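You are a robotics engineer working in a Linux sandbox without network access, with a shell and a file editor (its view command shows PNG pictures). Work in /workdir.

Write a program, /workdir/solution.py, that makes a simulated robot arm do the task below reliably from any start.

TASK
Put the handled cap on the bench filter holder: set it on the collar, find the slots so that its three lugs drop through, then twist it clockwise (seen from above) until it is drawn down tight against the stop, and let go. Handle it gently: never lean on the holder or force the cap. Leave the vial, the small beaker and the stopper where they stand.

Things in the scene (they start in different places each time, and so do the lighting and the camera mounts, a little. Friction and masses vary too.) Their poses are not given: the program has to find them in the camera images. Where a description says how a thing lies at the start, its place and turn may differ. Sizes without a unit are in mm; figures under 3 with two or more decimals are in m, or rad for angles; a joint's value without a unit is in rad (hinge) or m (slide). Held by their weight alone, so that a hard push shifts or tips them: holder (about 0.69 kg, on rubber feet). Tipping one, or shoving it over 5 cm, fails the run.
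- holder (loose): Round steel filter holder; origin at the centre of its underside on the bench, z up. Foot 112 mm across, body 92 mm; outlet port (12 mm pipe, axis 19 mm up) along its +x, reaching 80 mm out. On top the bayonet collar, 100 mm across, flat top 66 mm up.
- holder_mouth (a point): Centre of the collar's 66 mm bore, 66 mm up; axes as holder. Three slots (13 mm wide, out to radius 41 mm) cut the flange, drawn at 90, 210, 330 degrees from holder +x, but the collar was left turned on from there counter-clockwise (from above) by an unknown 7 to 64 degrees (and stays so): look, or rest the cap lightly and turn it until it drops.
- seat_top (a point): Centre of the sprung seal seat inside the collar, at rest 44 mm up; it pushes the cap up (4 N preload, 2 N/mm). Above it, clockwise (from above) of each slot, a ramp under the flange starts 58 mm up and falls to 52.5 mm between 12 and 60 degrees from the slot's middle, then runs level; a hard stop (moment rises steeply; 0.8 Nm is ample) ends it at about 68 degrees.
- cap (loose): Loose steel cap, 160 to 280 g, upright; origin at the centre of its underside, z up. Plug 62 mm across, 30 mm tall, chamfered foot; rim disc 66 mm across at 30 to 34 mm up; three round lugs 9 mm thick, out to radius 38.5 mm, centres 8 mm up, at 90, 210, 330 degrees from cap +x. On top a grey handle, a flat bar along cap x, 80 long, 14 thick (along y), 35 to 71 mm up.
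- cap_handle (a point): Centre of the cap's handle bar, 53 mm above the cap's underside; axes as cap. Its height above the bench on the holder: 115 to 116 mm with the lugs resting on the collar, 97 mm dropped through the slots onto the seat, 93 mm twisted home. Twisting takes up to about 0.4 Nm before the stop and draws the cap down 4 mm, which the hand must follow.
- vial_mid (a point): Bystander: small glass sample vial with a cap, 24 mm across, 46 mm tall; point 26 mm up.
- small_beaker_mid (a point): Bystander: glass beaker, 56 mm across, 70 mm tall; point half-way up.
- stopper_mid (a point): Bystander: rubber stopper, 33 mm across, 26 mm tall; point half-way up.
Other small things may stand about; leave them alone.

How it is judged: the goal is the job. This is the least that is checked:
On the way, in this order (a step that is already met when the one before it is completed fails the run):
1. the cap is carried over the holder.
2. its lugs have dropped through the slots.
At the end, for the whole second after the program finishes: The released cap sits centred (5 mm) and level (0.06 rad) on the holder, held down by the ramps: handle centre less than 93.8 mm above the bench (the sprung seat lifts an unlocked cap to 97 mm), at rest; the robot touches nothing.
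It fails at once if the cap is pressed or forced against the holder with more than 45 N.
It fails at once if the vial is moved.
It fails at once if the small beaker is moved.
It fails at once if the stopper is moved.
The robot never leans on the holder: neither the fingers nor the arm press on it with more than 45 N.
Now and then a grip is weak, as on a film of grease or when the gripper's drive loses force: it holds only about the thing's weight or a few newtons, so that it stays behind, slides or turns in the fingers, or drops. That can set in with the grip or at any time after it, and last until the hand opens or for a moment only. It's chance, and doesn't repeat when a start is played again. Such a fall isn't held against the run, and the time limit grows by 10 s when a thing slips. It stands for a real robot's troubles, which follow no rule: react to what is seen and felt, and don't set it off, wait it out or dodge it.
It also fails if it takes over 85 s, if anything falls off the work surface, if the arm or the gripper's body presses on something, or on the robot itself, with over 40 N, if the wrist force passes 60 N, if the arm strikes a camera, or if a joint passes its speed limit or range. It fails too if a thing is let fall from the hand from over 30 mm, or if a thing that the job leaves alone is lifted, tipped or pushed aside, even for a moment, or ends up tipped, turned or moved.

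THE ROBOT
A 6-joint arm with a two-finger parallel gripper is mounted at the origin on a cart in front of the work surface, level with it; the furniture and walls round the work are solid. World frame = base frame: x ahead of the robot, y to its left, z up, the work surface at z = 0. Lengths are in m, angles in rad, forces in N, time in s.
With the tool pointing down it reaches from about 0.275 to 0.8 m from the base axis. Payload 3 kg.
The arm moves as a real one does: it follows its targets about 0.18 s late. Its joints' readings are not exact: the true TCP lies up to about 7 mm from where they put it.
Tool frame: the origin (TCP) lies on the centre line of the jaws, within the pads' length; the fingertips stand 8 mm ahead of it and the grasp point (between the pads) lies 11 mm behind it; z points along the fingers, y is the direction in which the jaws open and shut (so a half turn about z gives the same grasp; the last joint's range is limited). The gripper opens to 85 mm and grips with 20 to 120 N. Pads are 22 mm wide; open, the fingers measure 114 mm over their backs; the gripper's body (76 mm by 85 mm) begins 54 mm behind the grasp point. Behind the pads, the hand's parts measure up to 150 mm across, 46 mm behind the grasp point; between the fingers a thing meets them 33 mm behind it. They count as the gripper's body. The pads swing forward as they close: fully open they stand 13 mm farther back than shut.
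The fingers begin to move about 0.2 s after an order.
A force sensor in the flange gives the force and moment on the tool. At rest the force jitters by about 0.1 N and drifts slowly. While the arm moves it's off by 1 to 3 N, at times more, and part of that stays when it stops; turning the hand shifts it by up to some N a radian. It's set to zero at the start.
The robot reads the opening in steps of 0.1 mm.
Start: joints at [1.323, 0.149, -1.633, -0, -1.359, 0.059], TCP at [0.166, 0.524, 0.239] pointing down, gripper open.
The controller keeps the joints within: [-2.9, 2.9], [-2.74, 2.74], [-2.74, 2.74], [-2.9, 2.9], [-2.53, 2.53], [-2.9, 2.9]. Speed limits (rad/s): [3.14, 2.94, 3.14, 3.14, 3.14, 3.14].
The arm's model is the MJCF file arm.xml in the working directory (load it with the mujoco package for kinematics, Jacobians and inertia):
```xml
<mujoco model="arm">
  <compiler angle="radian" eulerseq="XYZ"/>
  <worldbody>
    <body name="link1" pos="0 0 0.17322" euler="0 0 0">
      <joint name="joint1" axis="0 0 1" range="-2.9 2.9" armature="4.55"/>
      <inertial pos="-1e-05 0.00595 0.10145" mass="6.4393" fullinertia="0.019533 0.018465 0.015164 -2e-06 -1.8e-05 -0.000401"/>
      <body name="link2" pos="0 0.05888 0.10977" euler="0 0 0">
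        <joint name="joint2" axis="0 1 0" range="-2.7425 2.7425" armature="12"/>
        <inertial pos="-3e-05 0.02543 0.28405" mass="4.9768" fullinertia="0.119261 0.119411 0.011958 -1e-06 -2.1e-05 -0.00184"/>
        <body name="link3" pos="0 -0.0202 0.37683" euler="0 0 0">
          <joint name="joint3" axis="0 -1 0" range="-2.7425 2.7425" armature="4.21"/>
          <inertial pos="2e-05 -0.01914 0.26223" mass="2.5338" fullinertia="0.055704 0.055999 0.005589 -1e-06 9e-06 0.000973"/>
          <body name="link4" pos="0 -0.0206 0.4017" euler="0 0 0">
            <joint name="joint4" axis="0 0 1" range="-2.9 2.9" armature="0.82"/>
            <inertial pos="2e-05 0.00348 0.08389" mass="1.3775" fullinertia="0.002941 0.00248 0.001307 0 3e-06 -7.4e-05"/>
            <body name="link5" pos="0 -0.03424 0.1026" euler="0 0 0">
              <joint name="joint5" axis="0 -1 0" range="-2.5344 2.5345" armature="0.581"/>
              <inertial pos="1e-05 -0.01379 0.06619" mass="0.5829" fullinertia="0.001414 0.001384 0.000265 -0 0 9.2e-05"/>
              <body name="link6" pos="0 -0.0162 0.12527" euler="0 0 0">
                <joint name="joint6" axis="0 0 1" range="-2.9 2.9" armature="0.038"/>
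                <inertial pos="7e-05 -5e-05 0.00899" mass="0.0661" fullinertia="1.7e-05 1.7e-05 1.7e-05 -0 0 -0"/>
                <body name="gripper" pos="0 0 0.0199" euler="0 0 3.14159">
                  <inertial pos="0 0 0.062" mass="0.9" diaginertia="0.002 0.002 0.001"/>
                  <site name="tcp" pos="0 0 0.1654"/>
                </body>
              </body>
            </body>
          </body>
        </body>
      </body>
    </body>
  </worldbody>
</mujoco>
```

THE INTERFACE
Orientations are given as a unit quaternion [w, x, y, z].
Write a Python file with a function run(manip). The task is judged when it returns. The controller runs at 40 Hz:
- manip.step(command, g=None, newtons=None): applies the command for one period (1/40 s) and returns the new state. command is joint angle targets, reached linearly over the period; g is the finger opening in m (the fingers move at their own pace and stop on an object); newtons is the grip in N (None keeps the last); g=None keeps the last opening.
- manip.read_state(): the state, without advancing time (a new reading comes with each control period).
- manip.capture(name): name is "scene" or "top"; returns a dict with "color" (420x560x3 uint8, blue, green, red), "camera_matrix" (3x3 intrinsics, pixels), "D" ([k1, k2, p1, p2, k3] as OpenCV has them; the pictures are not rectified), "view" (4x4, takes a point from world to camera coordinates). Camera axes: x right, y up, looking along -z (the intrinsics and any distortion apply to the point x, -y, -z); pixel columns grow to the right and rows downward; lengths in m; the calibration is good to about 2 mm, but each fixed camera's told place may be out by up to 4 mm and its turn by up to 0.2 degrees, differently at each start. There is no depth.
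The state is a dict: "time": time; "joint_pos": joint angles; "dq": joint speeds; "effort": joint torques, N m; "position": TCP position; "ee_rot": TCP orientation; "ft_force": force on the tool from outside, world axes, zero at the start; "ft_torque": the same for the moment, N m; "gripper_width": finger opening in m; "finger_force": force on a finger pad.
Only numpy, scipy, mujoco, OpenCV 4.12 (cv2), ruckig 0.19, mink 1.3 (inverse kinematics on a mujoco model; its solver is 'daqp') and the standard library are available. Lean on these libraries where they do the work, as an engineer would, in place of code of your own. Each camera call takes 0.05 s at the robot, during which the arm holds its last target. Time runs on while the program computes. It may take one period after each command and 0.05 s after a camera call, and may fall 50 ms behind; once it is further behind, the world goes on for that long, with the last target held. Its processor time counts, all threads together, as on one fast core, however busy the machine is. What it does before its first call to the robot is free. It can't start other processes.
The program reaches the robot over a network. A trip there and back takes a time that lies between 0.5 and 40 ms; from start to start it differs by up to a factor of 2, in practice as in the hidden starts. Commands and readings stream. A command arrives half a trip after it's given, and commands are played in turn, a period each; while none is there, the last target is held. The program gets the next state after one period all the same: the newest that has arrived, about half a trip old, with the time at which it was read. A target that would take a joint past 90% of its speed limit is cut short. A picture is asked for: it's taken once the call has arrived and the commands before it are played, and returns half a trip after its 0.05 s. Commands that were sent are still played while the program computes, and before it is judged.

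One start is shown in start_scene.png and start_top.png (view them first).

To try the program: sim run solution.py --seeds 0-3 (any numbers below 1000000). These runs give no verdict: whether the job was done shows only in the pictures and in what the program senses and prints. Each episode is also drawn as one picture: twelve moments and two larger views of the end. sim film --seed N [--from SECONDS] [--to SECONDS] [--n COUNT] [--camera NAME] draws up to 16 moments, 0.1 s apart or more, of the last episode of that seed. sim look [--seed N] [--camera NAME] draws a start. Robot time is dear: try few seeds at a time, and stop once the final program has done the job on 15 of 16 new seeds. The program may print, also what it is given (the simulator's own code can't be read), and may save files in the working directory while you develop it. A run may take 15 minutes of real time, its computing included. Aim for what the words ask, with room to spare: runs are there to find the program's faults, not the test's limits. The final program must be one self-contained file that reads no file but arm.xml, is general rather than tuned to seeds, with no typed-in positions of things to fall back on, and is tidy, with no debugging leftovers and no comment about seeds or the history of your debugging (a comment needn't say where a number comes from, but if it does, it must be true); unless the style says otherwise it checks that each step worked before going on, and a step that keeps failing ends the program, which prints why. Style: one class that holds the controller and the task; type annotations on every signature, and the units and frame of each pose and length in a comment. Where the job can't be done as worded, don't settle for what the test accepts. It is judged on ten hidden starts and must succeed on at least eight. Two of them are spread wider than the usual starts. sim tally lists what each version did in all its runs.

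View /workdir/start_scene.png

View /workdir/start_top.png

```bash
cd /workdir; ls -la; sim --help; sim run --help; sim look --help; sim film --help; nproc; python -c "import matplotlib; print(1)"
```

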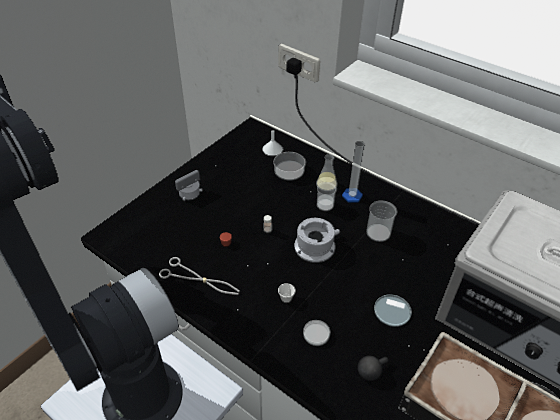

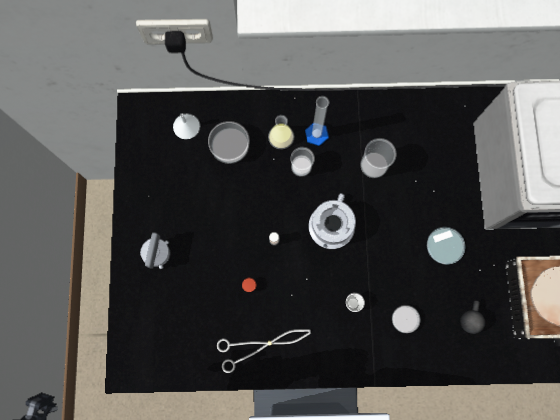

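```text
total 608
drwxr-xr-x  3 agent agent   4096 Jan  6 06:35 .
drwxr-xr-x 23 root  root    4096 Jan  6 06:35 ..
-rw-r--r--  1 agent agent   2088 Jan  1  1970 arm.xml
drwxr-xr-x  2 agent agent   4096 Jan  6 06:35 pics
-rw-r--r--  1 agent agent 340676 Jan  1  1970 start_scene.png
-rw-r--r--  1 agent agent 260706 Jan  1  1970 start_top.png
usage: sim [-h] {run,look,film,tally} ...

positional arguments:
  {run,look,film,tally}

options:
  -h, --help            show this help message and exit
usage: sim run [-h] [--seeds SEEDS] [--film] program

positional arguments:
  program

options:
  -h, --help     show this help message and exit
  --seeds SEEDS
  --film
usage: sim look [-h] [--seed SEED] [--camera CAMERA]

options:
  -h, --help       show this help message and exit
  --seed SEED
  --camera CAMERA
usage: sim film [-h] [--seed SEED] [--from START] [--to STOP] [--n N]
                [--camera CAMERA]

options:
  -h, --help       show this help message and exit
  --seed SEED
  --from START
  --to STOP
  --n N
  --camera CAMERA
4
Traceback (most recent call last):
  File "<string>", line 1, in <module>
    import matplotlib; print(1)
    ^^^^^^^^^^^^^^^^^
ModuleNotFoundError: No module named 'matplotlib'
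```

```bash
cd /workdir; mkdir -p data; cat > cap.py <<'E'
import numpy as np, pickle, time, os
def run(manip):
    s=manip.read_state()
    d={'state':s}
    for n in ('scene','top'):
        d[n]=[manip.capture(n) for _ in range(2)]
    k=len(os.listdir('data'))
    pickle.dump(d,open(f'data/d{k:02d}.pkl','wb'))
    print(k,s)
    for n in ('scene','top'):
        c=d[n][0]; print(n,c['camera_matrix'],c['D'],np.linalg.inv(c['view']))
E
sim run cap.py --seeds 0-1; ls data pics; sim look --seed 2; sim tally
```

```text
seed 0: ran (1.58 s)
  peaks (forces smoothed over 0.04 s; joint_speed as a share of its limit): {'wrist_N': 0.02, 'joint_speed': 0.0}
  printed:
    0 {'time': 0.0, 'joint_pos': array([ 1.32289046e+00,  1.49600025e-01, -1.63352700e+00,  8.32196155e-05,
           -1.35950080e+00,  5.88748276e-02]), 'dq': array([ 7.96958553e-04, -4.78303727e-04, -1.46009413e-03, -6.55369416e-04,
           -2.11198606e-03, -2.46162902e-06]), 'effort': array([ 9.77624222e-03, -2.52320759e+01,  2.01940946e+01, -7.00485246e-01,
            8.41370126e-04,  4.77602925e-03]), 'position': array([0.16601159, 0.52410369, 0.23876157]), 'ee_rot': array([ 2.98462805e-04,  8.06848044e-01,  5.90758804e-01, -4.24816149e-04]), 'ft_force': array([0., 0., 0.]), 'ft_torque': array([-6.81131627e-05, -9.58373960e-04,  5.79730375e-04]), 'finger_force': 0.0, 'gripper_width': 0.085412}
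    scene [[533.33273431   0.         275.71637652]
     [  0.         533.33273431 210.69555447]
     [  0.           0.           1.        ]] [0.01255442 0.         0.         0.         0.        ] [[ 0.58836382  0.57198858 -0.57153922 -0.26769975]
     [-0.80825667  0.39553968 -0.43619894 -0.56949306]
     [-0.02343437  0.71859406  0.69503482  1.09643096]
     [ 0.          0.          0.          1.        ]]
    top [[569.46366598   0.         276.74065646]
     [  0.         569.46366598 212.29997022]
     [  0.           0.           1.        ]] [0.0087508 0.        0.        0.        0.       ] [[-2.79089996e-03  9.76715704e-01 -2.14519565e-01  3.23562509e-01]
     [-9.99995347e-01 -2.46163835e-03  1.80200876e-03  1.08131337e-01]
     [ 1.23198067e-03  2.14523596e-01  9.76718029e-01  1.35315584e+00]
     [ 0.00000000e+00  0.00000000e+00  0.00000000e+00  1.00000000e+00]]
seed 1: ran (1.58 s)
  peaks (forces smoothed over 0.04 s; joint_speed as a share of its limit): {'wrist_N': 0.02, 'joint_speed': 0.0}
  printed:
    1 {'time': 0.0, 'joint_pos': array([ 1.32290218e+00,  1.49610764e-01, -1.63354334e+00,  7.15561782e-05,
           -1.35949749e+00,  5.89058208e-02]), 'dq': array([-2.89082946e-04,  2.87279787e-04, -1.22846020e-03, -6.71021703e-05,
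            9.10128434e-04,  1.36787334e-03]), 'effort': array([ 1.23729827e-02, -2.52477784e+01,  2.02000213e+01, -6.98706923e-01,
            1.40737815e-02,  1.11373332e-02]), 'position': array([0.16600738, 0.52409882, 0.2387482 ]), 'ee_rot': array([ 3.10439207e-04,  8.06853009e-01,  5.90752013e-01, -4.30335786e-04]), 'ft_force': array([0., 0., 0.]), 'ft_torque': array([0.0111081 , 0.00740497, 0.00418565]), 'finger_force': 0.0, 'gripper_width': 0.085412}
    scene [[533.33273431   0.         275.71637652]
     [  0.         533.33273431 210.69555447]
     [  0.           0.           1.        ]] [0.01255442 0.         0.         0.         0.        ] [[ 0.59992935  0.55297469 -0.57819008 -0.25239388]
     [-0.80004744  0.41196151 -0.43613279 -0.55169242]
     [-0.00297833  0.72422835  0.68955379  1.10101553]
     [ 0.          0.          0.          1.        ]]
    top [[569.46366598   0.         276.74065646]
     [  0.         569.46366598 212.29997022]
     [  0.           0.           1.        ]] [0.0087508 0.        0.        0.        0.       ] [[-0.01904757  0.98152503 -0.19038332  0.32581229]
     [-0.99980873 -0.01785373  0.00798412  0.09668577]
     [ 0.00443756  0.19049899  0.98167736  1.35026008]
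     [ 0.          0.          0.          1.        ]]
2 run
data:
d00.pkl
d01.pkl

pics:
picture: /workdir/pics/look_1.png
version 1, cap.py: 2 runs, on seeds 0-1; peak wrist force 0 N, highest fall 0 mm, largest shift of a thing to be left alone 0 mm
The program as it stands hasn't run.
```

```bash
cd /workdir; sed -i '/print/d;/for n in/{x;s/^/x/;/xx/{x;d};x}' cap.py; cat cap.py; sim run cap.py --seeds 2-11 | grep -c ran; cat > mont.py <<'E'
import pickle,glob,cv2,numpy as np
D=[pickle.load(open(f,'rb')) for f in sorted(glob.glob('data/d*.pkl'))]
for n in('top','scene'):
    im=[d[n][0]['color'] for d in D]
    cv2.imwrite(f'm_{n}.png',np.vstack([np.hstack(im[i:i+3]) for i in range(0,12,3)]))
E
python mont.py
```

View /workdir/m_top.png

View /workdir/m_scene.png

```text
import numpy as np, pickle, time, os
def run(manip):
    s=manip.read_state()
    d={'state':s}
    for n in ('scene','top'):
        d[n]=[manip.capture(n) for _ in range(2)]
    k=len(os.listdir('data'))
    pickle.dump(d,open(f'data/d{k:02d}.pkl','wb'))
10
```

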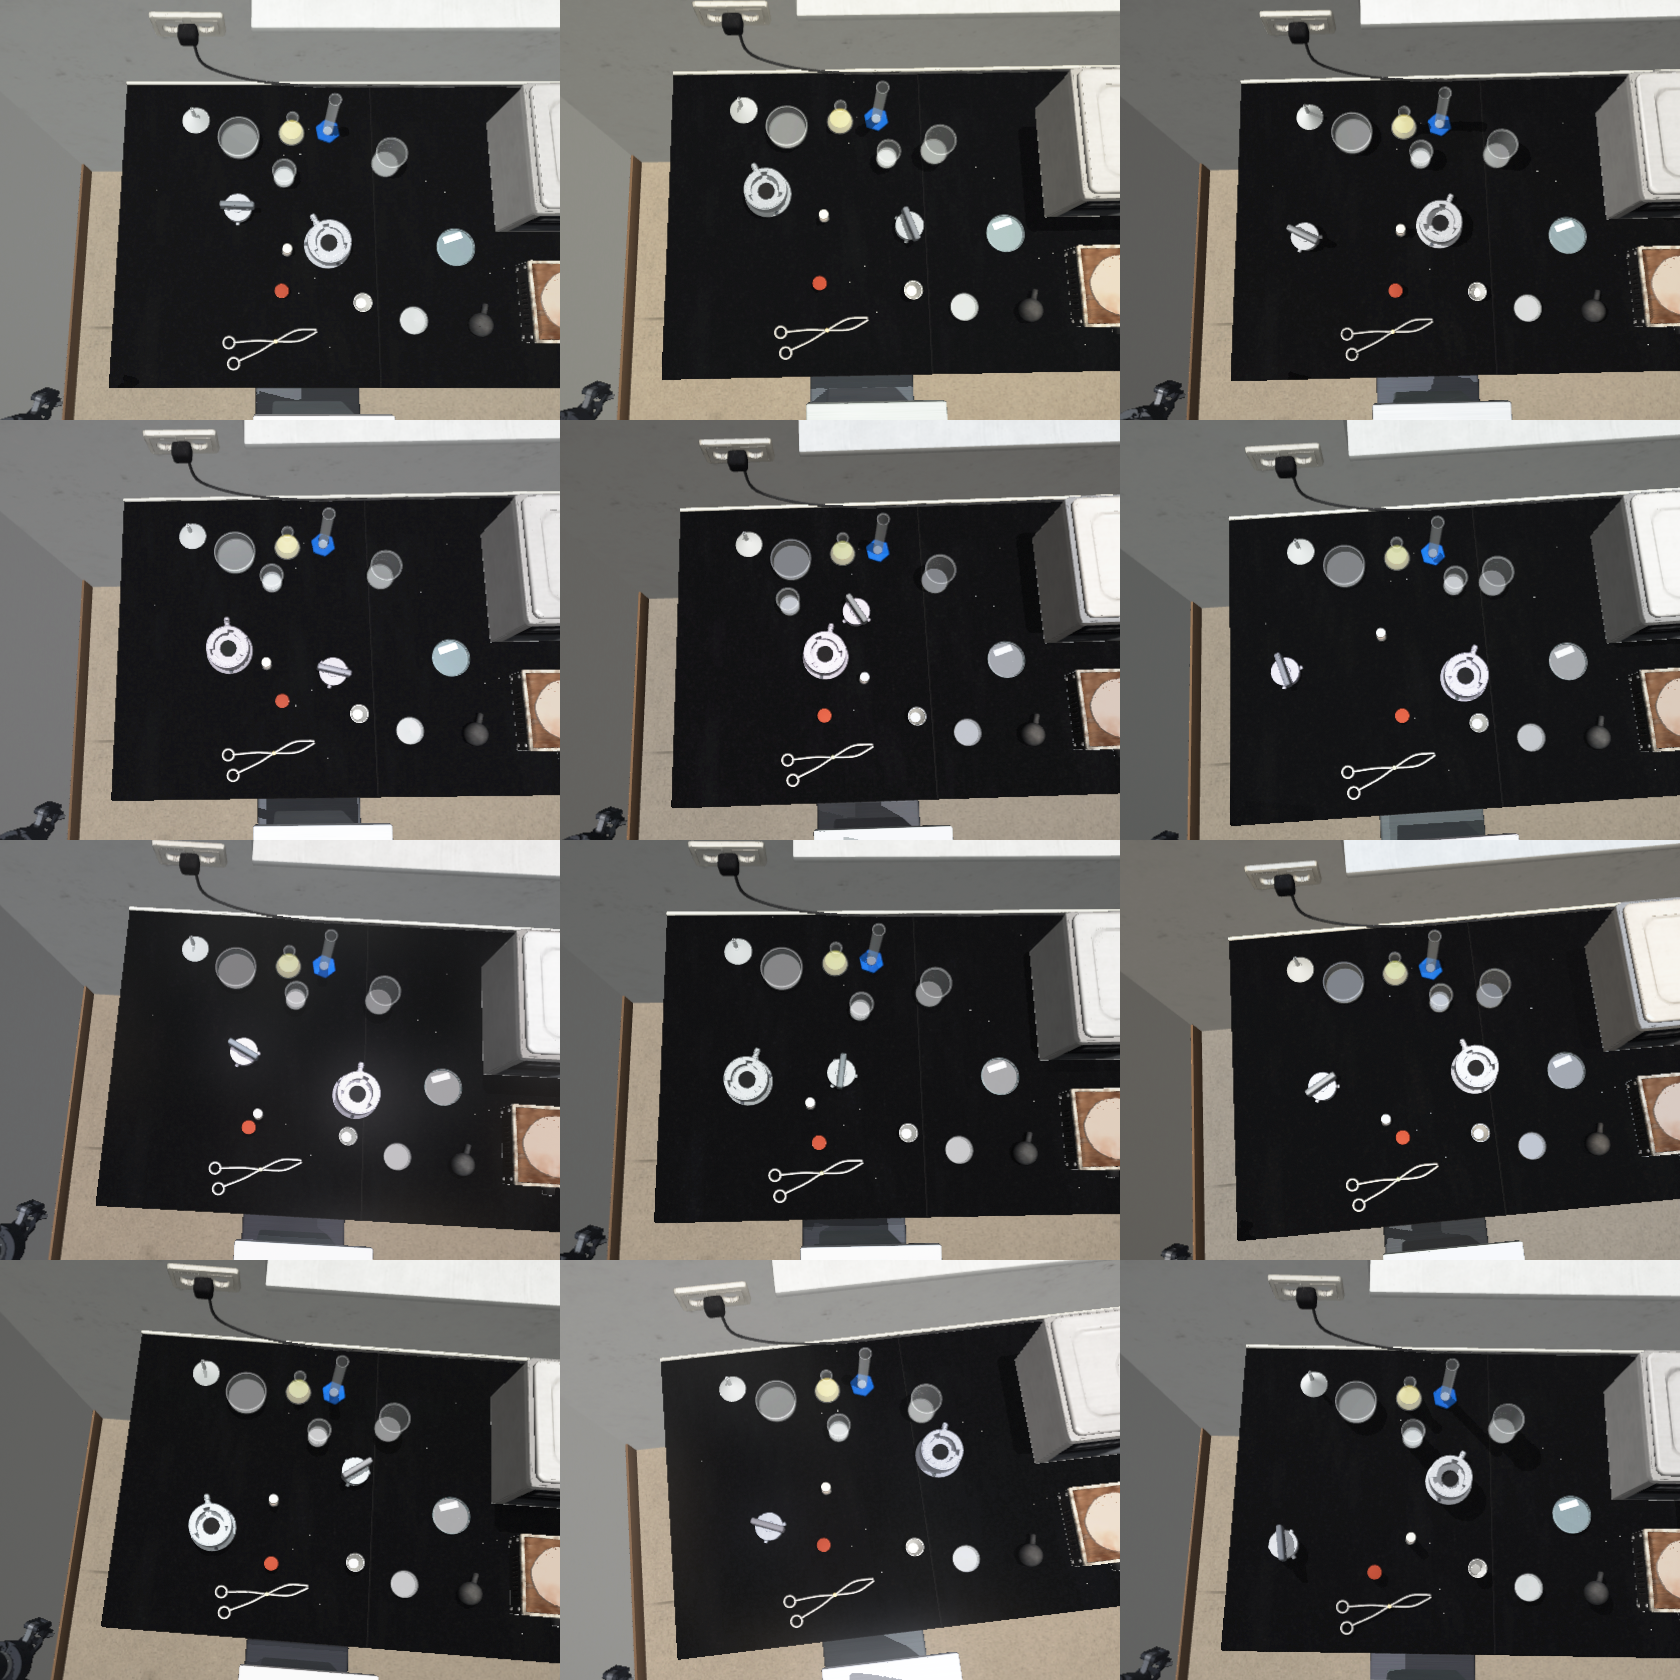

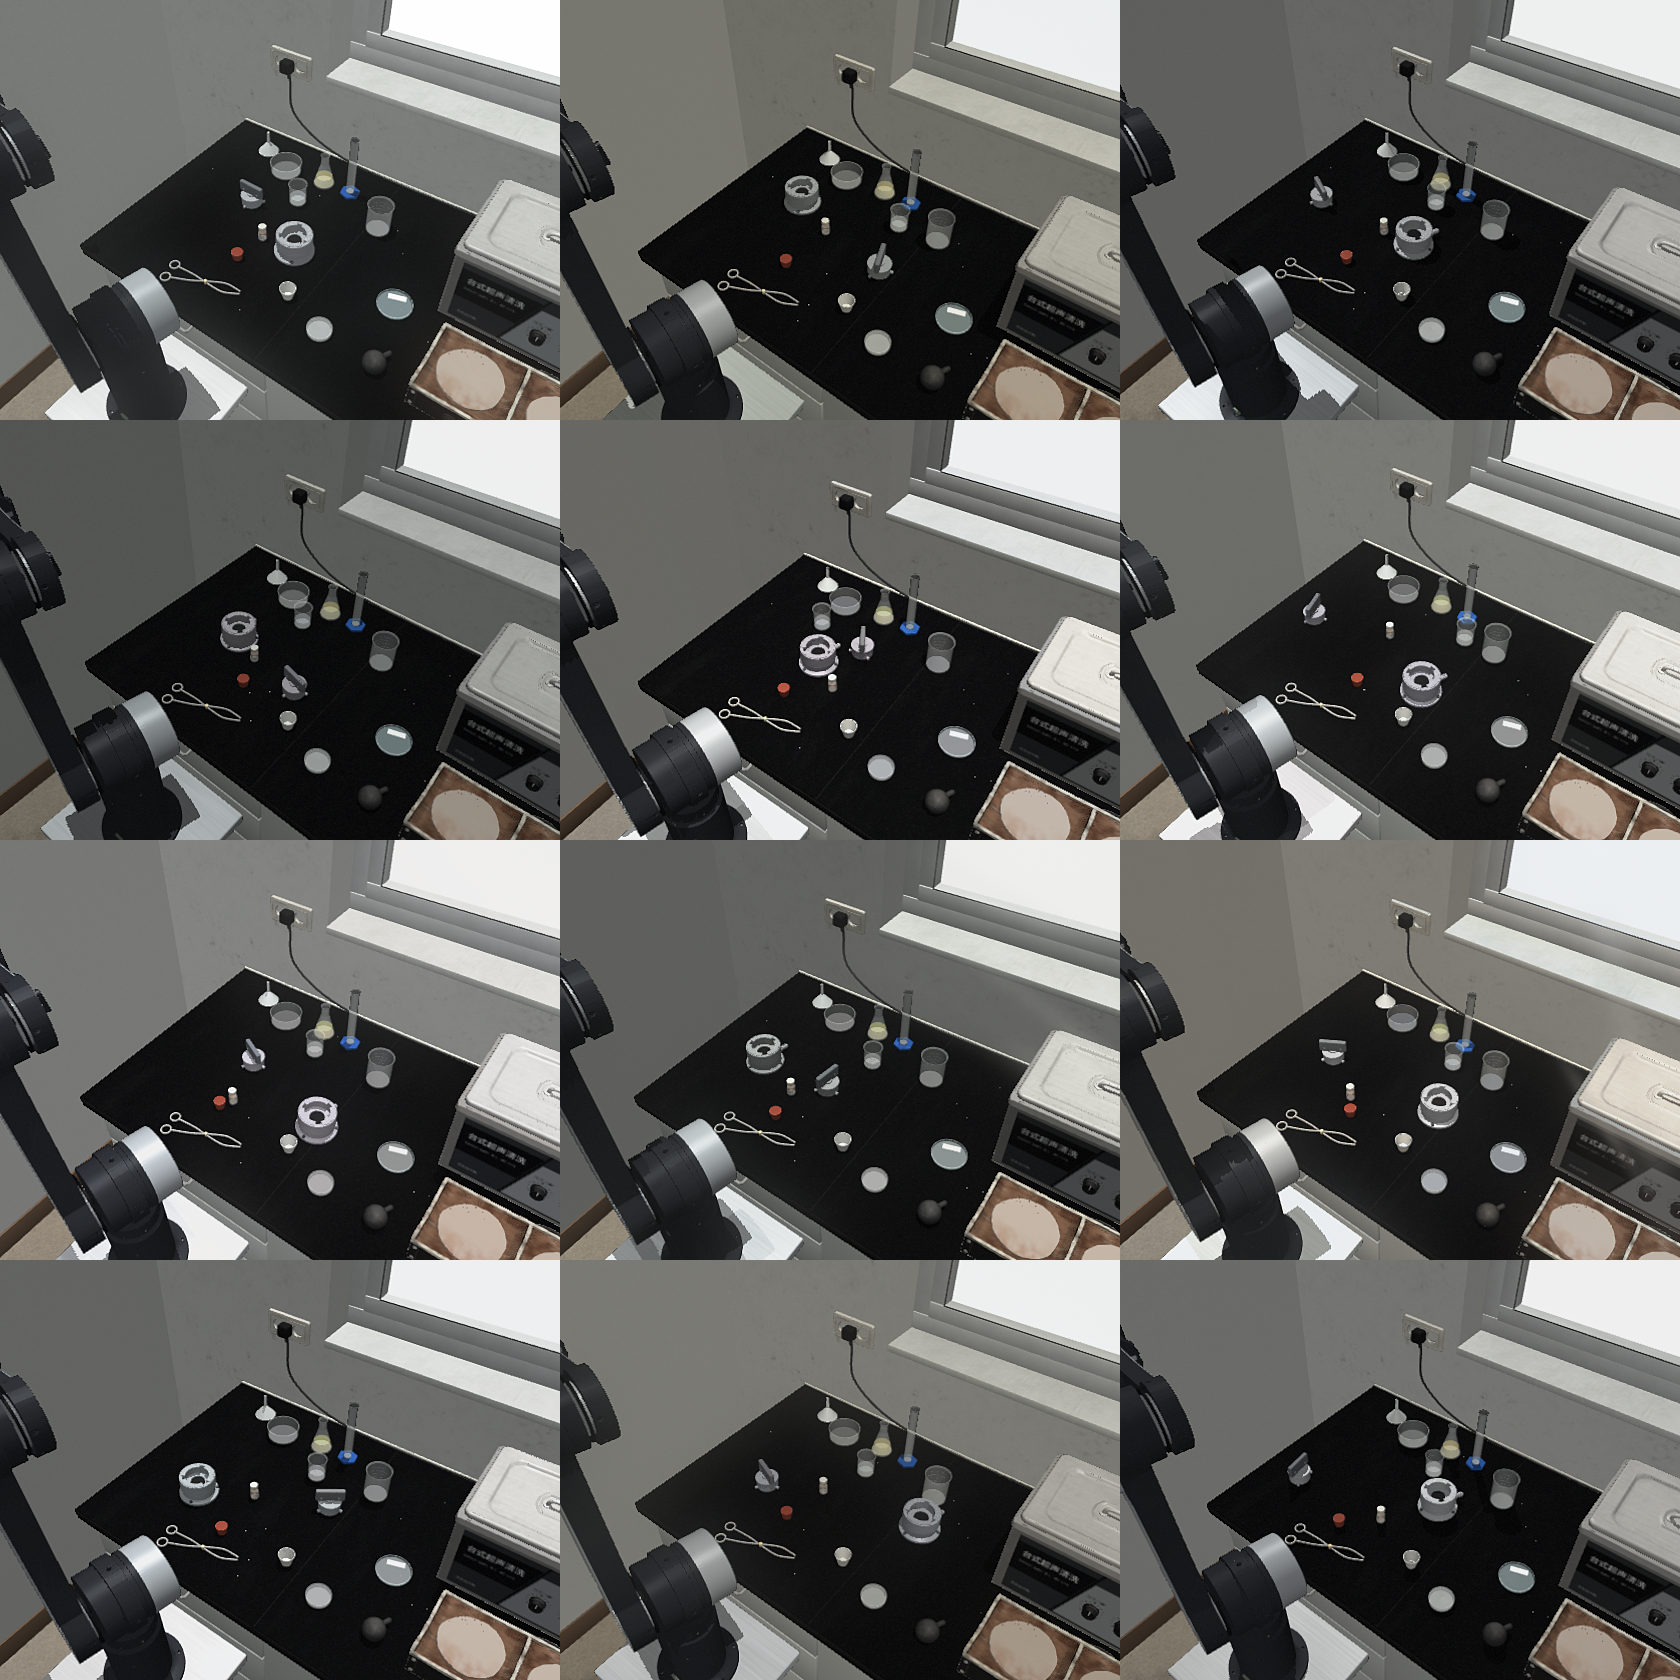

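```bash
cd /workdir; cat > zoom.py <<'E'
import pickle,glob,cv2,numpy as np
D=[pickle.load(open(f,'rb')) for f in sorted(glob.glob('data/d*.pkl'))]
H=[(328,243),(767,191),(1440,223),(228,649),(825,654),(1465,676),(357,1094),(747,1080),(1475,1068),(211,1526),(940,1452),(1449,1479)]
C=[(237,207),(909,224),(1304,236),(333,671),(856,610),(1285,671),(243,1051),(842,1072),(1322,1086),(356,1471),(768,1526),(1283,1544)]
def ray(c,u,v):
    T=np.linalg.inv(c['view']);K=c['camera_matrix']
    return T[:3,3],T[:3,:3]@np.array([(u-K[0,2])/K[0,0],-(v-K[1,2])/K[1,1],-1])
def proj(c,p):
    q=c['view']@np.r_[p,1];K=c['camera_matrix'];return K[0,2]+K[0,0]*q[0]/-q[2],K[1,2]+K[1,1]*q[1]/q[2]
for nm,L,z,r in(('h',H,.05,34),('c',C,.04,24)):
    T=[]
    for d,(u,v) in zip(D,L):
        u%=560;v%=420
        o,w=ray(d['top'][0],u,v);p=o+w*(z-o[2])/w[2];print(nm,p.round(3))
        for n in('top','scene'):
            u,v=map(int,proj(d[n][0],p))
            T.append(cv2.resize(d[n][0]['color'][v-r:v+r,u-r:u+r],(320,320),interpolation=cv2.INTER_CUBIC))
    cv2.imwrite(f'z_{nm}.png',np.vstack([np.hstack(T[i:i+6]) for i in range(0,24,6)]))
print(np.std(D[0]['top'][0]['color'].astype(float)-D[0]['top'][1]['color']))
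E
python zoom.py
```

View /workdir/z_h.png

View /workdir/z_c.png

```text
h [ 0.537 -0.013  0.05 ]
h [0.632 0.248 0.05 ]
h [ 0.565 -0.009  0.05 ]
h [0.553 0.21  0.05 ]
h [0.55 0.12 0.05]
h [ 0.501 -0.066  0.05 ]
h [ 0.498 -0.109  0.05 ]
h [0.526 0.277 0.05 ]
h [ 0.548 -0.096  0.05 ]
h [0.462 0.252 0.05 ]
h [ 0.616 -0.18   0.05 ]
h [ 0.598 -0.027  0.05 ]
c [0.625 0.2   0.04 ]
c [ 0.549 -0.082  0.04 ]
c [0.543 0.315 0.04 ]
c [ 0.499 -0.036  0.04 ]
c [0.658 0.041 0.04 ]
c [0.544 0.348 0.04 ]
c [0.588 0.165 0.04 ]
c [0.543 0.059 0.04 ]
c [0.541 0.267 0.04 ]
c [ 0.621 -0.081  0.04 ]
c [0.489 0.248 0.04 ]
c [0.441 0.353 0.04 ]
0.7733111947677244
```

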